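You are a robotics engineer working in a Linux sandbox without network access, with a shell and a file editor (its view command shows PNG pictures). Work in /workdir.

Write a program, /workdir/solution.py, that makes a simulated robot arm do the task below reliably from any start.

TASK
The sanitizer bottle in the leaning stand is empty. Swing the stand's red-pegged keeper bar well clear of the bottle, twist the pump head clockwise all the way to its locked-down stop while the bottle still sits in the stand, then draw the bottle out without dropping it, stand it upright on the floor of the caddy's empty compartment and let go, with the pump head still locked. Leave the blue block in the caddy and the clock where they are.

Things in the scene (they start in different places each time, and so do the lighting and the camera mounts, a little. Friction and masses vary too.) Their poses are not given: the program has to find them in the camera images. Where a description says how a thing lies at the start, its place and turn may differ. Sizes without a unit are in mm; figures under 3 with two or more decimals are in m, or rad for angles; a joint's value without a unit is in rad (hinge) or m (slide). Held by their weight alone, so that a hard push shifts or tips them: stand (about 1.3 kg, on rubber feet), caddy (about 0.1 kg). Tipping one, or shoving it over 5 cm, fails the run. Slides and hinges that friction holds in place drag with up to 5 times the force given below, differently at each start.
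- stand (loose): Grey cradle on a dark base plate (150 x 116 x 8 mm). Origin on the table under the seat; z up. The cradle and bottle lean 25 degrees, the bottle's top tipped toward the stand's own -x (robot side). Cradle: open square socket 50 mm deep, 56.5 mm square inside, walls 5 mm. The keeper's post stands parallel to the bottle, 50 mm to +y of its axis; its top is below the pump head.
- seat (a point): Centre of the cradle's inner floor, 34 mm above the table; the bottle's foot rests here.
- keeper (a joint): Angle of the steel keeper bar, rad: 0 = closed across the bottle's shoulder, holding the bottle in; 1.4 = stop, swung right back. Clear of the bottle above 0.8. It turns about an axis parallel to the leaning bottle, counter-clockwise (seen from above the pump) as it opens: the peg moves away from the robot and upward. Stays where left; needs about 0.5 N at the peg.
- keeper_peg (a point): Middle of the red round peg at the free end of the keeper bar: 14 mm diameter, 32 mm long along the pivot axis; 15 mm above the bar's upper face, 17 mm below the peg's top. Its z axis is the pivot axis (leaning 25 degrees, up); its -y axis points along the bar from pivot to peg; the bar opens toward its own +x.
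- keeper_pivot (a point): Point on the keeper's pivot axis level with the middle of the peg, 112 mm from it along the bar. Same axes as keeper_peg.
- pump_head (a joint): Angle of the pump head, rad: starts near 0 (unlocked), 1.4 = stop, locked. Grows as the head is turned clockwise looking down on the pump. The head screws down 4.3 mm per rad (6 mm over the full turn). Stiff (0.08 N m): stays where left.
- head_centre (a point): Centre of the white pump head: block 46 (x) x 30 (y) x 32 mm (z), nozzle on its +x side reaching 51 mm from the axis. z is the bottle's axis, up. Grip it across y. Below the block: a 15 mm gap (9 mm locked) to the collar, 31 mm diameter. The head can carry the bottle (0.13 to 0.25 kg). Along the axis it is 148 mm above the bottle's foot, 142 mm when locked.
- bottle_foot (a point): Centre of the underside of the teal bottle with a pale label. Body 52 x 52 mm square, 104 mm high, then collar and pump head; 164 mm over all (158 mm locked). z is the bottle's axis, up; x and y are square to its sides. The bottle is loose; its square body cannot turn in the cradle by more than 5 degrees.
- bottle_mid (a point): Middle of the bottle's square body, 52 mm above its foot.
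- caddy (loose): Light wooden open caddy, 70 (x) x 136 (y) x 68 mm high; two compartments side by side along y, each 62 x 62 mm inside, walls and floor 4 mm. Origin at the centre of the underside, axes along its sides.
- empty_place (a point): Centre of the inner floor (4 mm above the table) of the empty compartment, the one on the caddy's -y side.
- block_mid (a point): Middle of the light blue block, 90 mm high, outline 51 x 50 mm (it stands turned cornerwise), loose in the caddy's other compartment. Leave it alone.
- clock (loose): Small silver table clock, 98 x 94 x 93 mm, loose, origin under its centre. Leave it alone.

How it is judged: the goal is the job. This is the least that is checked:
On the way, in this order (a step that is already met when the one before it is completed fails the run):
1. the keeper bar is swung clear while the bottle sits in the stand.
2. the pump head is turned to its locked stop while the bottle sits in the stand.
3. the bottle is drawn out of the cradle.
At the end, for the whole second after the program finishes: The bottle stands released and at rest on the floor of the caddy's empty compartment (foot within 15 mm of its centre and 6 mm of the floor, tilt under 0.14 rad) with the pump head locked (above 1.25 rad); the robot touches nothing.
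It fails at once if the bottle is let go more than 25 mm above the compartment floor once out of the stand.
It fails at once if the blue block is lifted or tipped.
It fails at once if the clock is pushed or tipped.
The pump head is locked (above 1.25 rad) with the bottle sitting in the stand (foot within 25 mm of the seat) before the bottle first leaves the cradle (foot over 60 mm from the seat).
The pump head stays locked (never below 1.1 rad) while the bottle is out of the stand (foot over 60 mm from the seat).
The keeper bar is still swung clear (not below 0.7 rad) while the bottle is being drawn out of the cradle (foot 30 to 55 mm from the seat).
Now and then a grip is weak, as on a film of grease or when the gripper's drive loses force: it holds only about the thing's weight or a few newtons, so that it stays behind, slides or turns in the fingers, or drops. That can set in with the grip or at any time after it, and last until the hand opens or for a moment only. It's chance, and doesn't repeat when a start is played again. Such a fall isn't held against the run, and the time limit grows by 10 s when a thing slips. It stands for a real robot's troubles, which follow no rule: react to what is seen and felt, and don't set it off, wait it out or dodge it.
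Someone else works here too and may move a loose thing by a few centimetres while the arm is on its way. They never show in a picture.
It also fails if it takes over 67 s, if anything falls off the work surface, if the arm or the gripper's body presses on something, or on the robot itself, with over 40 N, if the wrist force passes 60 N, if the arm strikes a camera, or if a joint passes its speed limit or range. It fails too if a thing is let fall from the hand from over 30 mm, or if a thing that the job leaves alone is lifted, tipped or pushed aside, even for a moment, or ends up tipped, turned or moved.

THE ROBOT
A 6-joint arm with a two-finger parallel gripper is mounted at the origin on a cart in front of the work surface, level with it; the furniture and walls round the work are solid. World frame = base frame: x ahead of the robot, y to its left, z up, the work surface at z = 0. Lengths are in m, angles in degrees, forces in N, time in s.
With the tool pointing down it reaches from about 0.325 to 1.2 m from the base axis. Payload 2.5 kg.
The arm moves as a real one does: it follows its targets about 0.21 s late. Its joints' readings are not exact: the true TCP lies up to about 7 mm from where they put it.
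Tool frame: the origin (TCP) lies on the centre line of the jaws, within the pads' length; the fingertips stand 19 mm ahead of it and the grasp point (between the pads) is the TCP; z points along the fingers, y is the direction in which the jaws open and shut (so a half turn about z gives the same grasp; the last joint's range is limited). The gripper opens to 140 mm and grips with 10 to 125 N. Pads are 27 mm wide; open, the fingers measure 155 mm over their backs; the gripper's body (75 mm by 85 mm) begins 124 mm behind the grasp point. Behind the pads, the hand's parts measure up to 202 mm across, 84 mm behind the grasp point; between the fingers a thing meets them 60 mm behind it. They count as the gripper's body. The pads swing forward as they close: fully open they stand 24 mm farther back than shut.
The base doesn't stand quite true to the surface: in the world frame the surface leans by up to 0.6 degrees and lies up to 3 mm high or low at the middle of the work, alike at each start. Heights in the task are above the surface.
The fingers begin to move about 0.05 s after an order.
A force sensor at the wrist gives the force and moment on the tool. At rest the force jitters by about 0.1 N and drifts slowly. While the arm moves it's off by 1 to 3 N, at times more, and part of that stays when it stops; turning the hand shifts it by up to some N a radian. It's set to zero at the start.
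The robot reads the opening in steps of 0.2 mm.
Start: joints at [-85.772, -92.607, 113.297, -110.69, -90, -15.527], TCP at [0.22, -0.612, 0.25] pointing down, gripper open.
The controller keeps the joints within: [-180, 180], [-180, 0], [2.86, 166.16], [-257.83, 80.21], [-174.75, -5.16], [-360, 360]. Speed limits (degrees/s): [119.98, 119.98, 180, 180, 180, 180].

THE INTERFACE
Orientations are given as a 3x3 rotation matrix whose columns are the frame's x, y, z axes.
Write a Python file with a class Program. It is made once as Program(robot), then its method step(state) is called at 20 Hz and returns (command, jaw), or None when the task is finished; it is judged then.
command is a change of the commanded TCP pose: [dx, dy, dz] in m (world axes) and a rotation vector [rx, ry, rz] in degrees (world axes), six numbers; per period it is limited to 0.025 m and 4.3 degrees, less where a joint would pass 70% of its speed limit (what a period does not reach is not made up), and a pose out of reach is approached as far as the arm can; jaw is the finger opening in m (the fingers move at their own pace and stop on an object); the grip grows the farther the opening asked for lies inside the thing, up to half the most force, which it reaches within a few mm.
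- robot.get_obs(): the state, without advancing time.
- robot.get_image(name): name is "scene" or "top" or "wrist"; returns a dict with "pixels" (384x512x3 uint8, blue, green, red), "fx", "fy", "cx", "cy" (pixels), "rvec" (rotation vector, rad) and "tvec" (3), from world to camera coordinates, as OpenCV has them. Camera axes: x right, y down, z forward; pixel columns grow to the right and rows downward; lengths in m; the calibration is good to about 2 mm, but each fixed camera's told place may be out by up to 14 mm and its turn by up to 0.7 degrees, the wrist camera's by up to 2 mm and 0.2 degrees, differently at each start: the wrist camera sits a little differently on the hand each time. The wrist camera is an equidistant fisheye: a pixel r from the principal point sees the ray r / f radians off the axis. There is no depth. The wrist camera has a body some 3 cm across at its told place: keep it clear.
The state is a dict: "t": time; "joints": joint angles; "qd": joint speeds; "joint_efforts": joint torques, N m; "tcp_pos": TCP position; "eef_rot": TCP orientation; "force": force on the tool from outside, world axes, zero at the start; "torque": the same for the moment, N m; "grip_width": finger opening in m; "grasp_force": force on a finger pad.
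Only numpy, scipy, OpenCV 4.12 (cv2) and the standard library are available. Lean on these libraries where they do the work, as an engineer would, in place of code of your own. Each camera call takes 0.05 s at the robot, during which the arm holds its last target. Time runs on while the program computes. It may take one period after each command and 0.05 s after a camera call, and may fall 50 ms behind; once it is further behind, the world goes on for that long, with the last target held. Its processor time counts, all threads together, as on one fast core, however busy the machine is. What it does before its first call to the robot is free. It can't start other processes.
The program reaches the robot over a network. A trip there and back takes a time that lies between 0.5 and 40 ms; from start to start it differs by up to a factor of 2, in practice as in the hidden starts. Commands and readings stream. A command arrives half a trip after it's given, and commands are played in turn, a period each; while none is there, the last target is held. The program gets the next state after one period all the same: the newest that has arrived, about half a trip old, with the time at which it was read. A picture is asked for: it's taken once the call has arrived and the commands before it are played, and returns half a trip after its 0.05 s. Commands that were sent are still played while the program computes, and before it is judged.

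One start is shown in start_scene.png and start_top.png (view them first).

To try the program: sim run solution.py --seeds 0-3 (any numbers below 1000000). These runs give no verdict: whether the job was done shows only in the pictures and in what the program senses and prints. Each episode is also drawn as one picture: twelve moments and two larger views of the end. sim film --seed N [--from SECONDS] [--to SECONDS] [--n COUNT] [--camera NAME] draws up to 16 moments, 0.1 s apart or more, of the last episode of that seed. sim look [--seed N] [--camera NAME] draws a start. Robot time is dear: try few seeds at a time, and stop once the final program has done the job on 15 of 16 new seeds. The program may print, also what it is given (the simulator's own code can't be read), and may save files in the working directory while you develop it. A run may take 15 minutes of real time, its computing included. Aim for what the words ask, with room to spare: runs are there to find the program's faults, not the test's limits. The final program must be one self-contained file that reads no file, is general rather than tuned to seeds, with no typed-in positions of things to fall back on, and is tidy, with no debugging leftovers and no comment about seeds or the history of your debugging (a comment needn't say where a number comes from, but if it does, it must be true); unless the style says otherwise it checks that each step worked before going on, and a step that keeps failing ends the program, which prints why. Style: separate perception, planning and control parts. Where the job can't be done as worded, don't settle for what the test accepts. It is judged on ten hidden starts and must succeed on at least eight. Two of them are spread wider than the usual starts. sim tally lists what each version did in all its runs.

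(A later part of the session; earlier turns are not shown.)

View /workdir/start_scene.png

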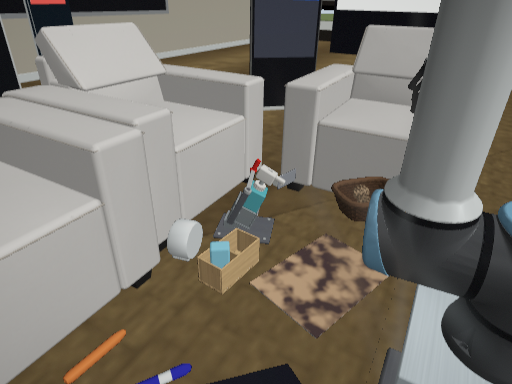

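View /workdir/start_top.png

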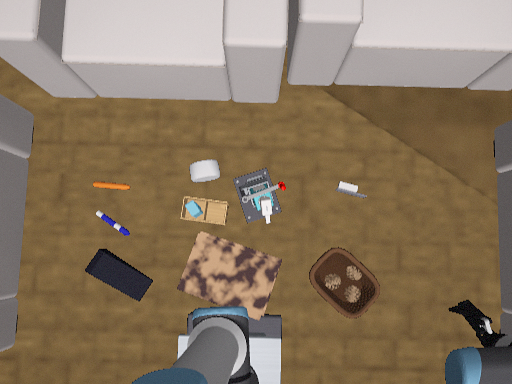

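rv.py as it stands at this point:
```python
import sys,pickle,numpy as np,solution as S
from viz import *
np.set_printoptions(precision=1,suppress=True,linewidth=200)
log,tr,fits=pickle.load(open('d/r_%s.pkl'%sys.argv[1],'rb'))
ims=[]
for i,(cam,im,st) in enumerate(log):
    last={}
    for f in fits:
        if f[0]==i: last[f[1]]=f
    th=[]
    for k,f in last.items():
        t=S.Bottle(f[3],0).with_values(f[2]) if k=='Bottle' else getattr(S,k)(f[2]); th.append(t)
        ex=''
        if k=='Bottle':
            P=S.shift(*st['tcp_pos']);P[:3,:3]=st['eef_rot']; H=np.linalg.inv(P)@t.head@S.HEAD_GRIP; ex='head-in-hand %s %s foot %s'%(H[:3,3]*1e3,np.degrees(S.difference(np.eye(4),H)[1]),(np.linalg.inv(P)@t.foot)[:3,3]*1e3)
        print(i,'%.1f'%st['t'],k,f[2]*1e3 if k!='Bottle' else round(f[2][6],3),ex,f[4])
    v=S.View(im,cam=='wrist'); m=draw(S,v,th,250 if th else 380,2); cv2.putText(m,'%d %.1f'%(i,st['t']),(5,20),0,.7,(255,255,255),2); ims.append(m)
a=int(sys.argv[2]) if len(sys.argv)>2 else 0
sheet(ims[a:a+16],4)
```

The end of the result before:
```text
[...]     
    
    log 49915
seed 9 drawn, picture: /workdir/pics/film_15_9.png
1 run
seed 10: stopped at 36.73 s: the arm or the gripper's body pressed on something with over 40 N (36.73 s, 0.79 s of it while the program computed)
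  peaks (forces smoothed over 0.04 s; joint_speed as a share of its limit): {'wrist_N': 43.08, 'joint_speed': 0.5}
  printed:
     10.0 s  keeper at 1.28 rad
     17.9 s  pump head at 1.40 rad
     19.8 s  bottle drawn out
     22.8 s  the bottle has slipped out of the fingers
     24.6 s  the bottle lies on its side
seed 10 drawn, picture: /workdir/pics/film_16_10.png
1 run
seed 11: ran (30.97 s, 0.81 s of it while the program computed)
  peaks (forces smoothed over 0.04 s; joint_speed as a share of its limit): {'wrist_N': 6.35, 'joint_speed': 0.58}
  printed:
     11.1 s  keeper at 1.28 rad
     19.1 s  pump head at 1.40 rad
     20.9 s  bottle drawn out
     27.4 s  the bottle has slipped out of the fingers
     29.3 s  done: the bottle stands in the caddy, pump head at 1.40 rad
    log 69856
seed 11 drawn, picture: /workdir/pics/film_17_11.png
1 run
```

```bash
cd /workdir; python3 rv.py 49915 5 | tail -12; ls -t d | head -4; wc -l solution.py; sim film --seed 10 --from 30 --to 36.7 --n 12
```

View /workdir/m.png

View /workdir/pics/film_15_9.png

View /workdir/pics/film_16_10.png

```text
2 9.2 Bottle 0.068 head-in-hand [ 0.9  2.3 60.1] [ 1.4 -0.3 -1.8] foot [  0.1  -1.3 207.8] {'BODY': 1.0, 'HEAD': 1.0, 'NOZZLE': 1.0}
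3 11.0 Stand [ 569.7 -102.4    6.2   22.5   -7.8   -1.4 1259.1]  {'PLATE': 0.83, 'HUB': 1.0, 'BAR': 0.85, 'PEG_FLANGE': 0.38, 'PEG': 0.6}
3 11.0 Bottle 0.068 head-in-hand [-0.3  0.4 -0.9] [0.  0.1 0.1] foot [ -0.1   0.4 146.8] {'BODY': 1.0, 'HEAD': 1.0, 'NOZZLE': 1.0}
4 17.6 Bottle 1.398 head-in-hand [-0.4  0.3  0.4] [ 0.2  0.4 -0.1] foot [  0.7  -0.2 142.4] {'BODY': 1.0, 'HEAD': 1.0, 'NOZZLE': 1.0}
5 18.8 Bottle 1.403 head-in-hand [-0.3  0.3  0.4] [ 0.1 -0.  -0. ] foot [ -0.4  -0.1 142.3] {'BODY': 1.0, 'HEAD': 1.0, 'NOZZLE': 1.0}
6 22.7 Stand [ 569.2 -100.9    4.4   19.6  -11.3    3.9 1261.9]  {'PLATE': 0.85, 'HUB': 1.0, 'BAR': 0.92, 'PEG_FLANGE': 1.0, 'PEG': 0.12}
6 22.7 Bottle 1.229 head-in-hand [-27.7 150.8 260.8] [ 47.9  73.9 -85.4] foot [-15.   11.7 290.3] {'BODY': 1.0, 'HEAD': 0.52, 'NOZZLE': 0.0}
7 25.5 Stand [ 569.7 -100.3    4.7   18.8   -7.5    2.4 1253.8]  {'PLATE': 0.99, 'HUB': 1.0, 'BAR': 1.0, 'PEG_FLANGE': 1.0, 'PEG': 0.5}
7 25.5 Bottle 1.334 head-in-hand [-109.1   27.   280.1] [69.6 61.9 49.9] foot [ 27.4 -13.2 282. ] {'BODY': 0.99, 'HEAD': 0.95, 'NOZZLE': 1.0}
8 28.4 Bottle 1.28 head-in-hand [-54.4   3.9  41. ] [42.7 55.9 65.4] foot [75.7  3.3 99.1] {'BODY': 0.97, 'HEAD': 0.9, 'NOZZLE': 0.53}
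9 39.5 Stand [ 569.8 -100.5    3.9    7.3  -24.9   -5.8 1256.7]  {'PLATE': 0.83, 'HUB': 0.0, 'BAR': 0.0, 'PEG_FLANGE': 0.0, 'PEG': 0.0}
9 39.5 Bottle 1.448 head-in-hand [-46.   -7.4  43.3] [ -82.4    2.2 -156. ] foot [ 71.1  -6.4 123.3] {'BODY': 0.46, 'HEAD': 0.34, 'NOZZLE': 0.0}
r_69856.pkl
r_66276.pkl
r_49915.pkl
r_67128.pkl
1122 solution.py
picture: /workdir/pics/part_0_10.png
```

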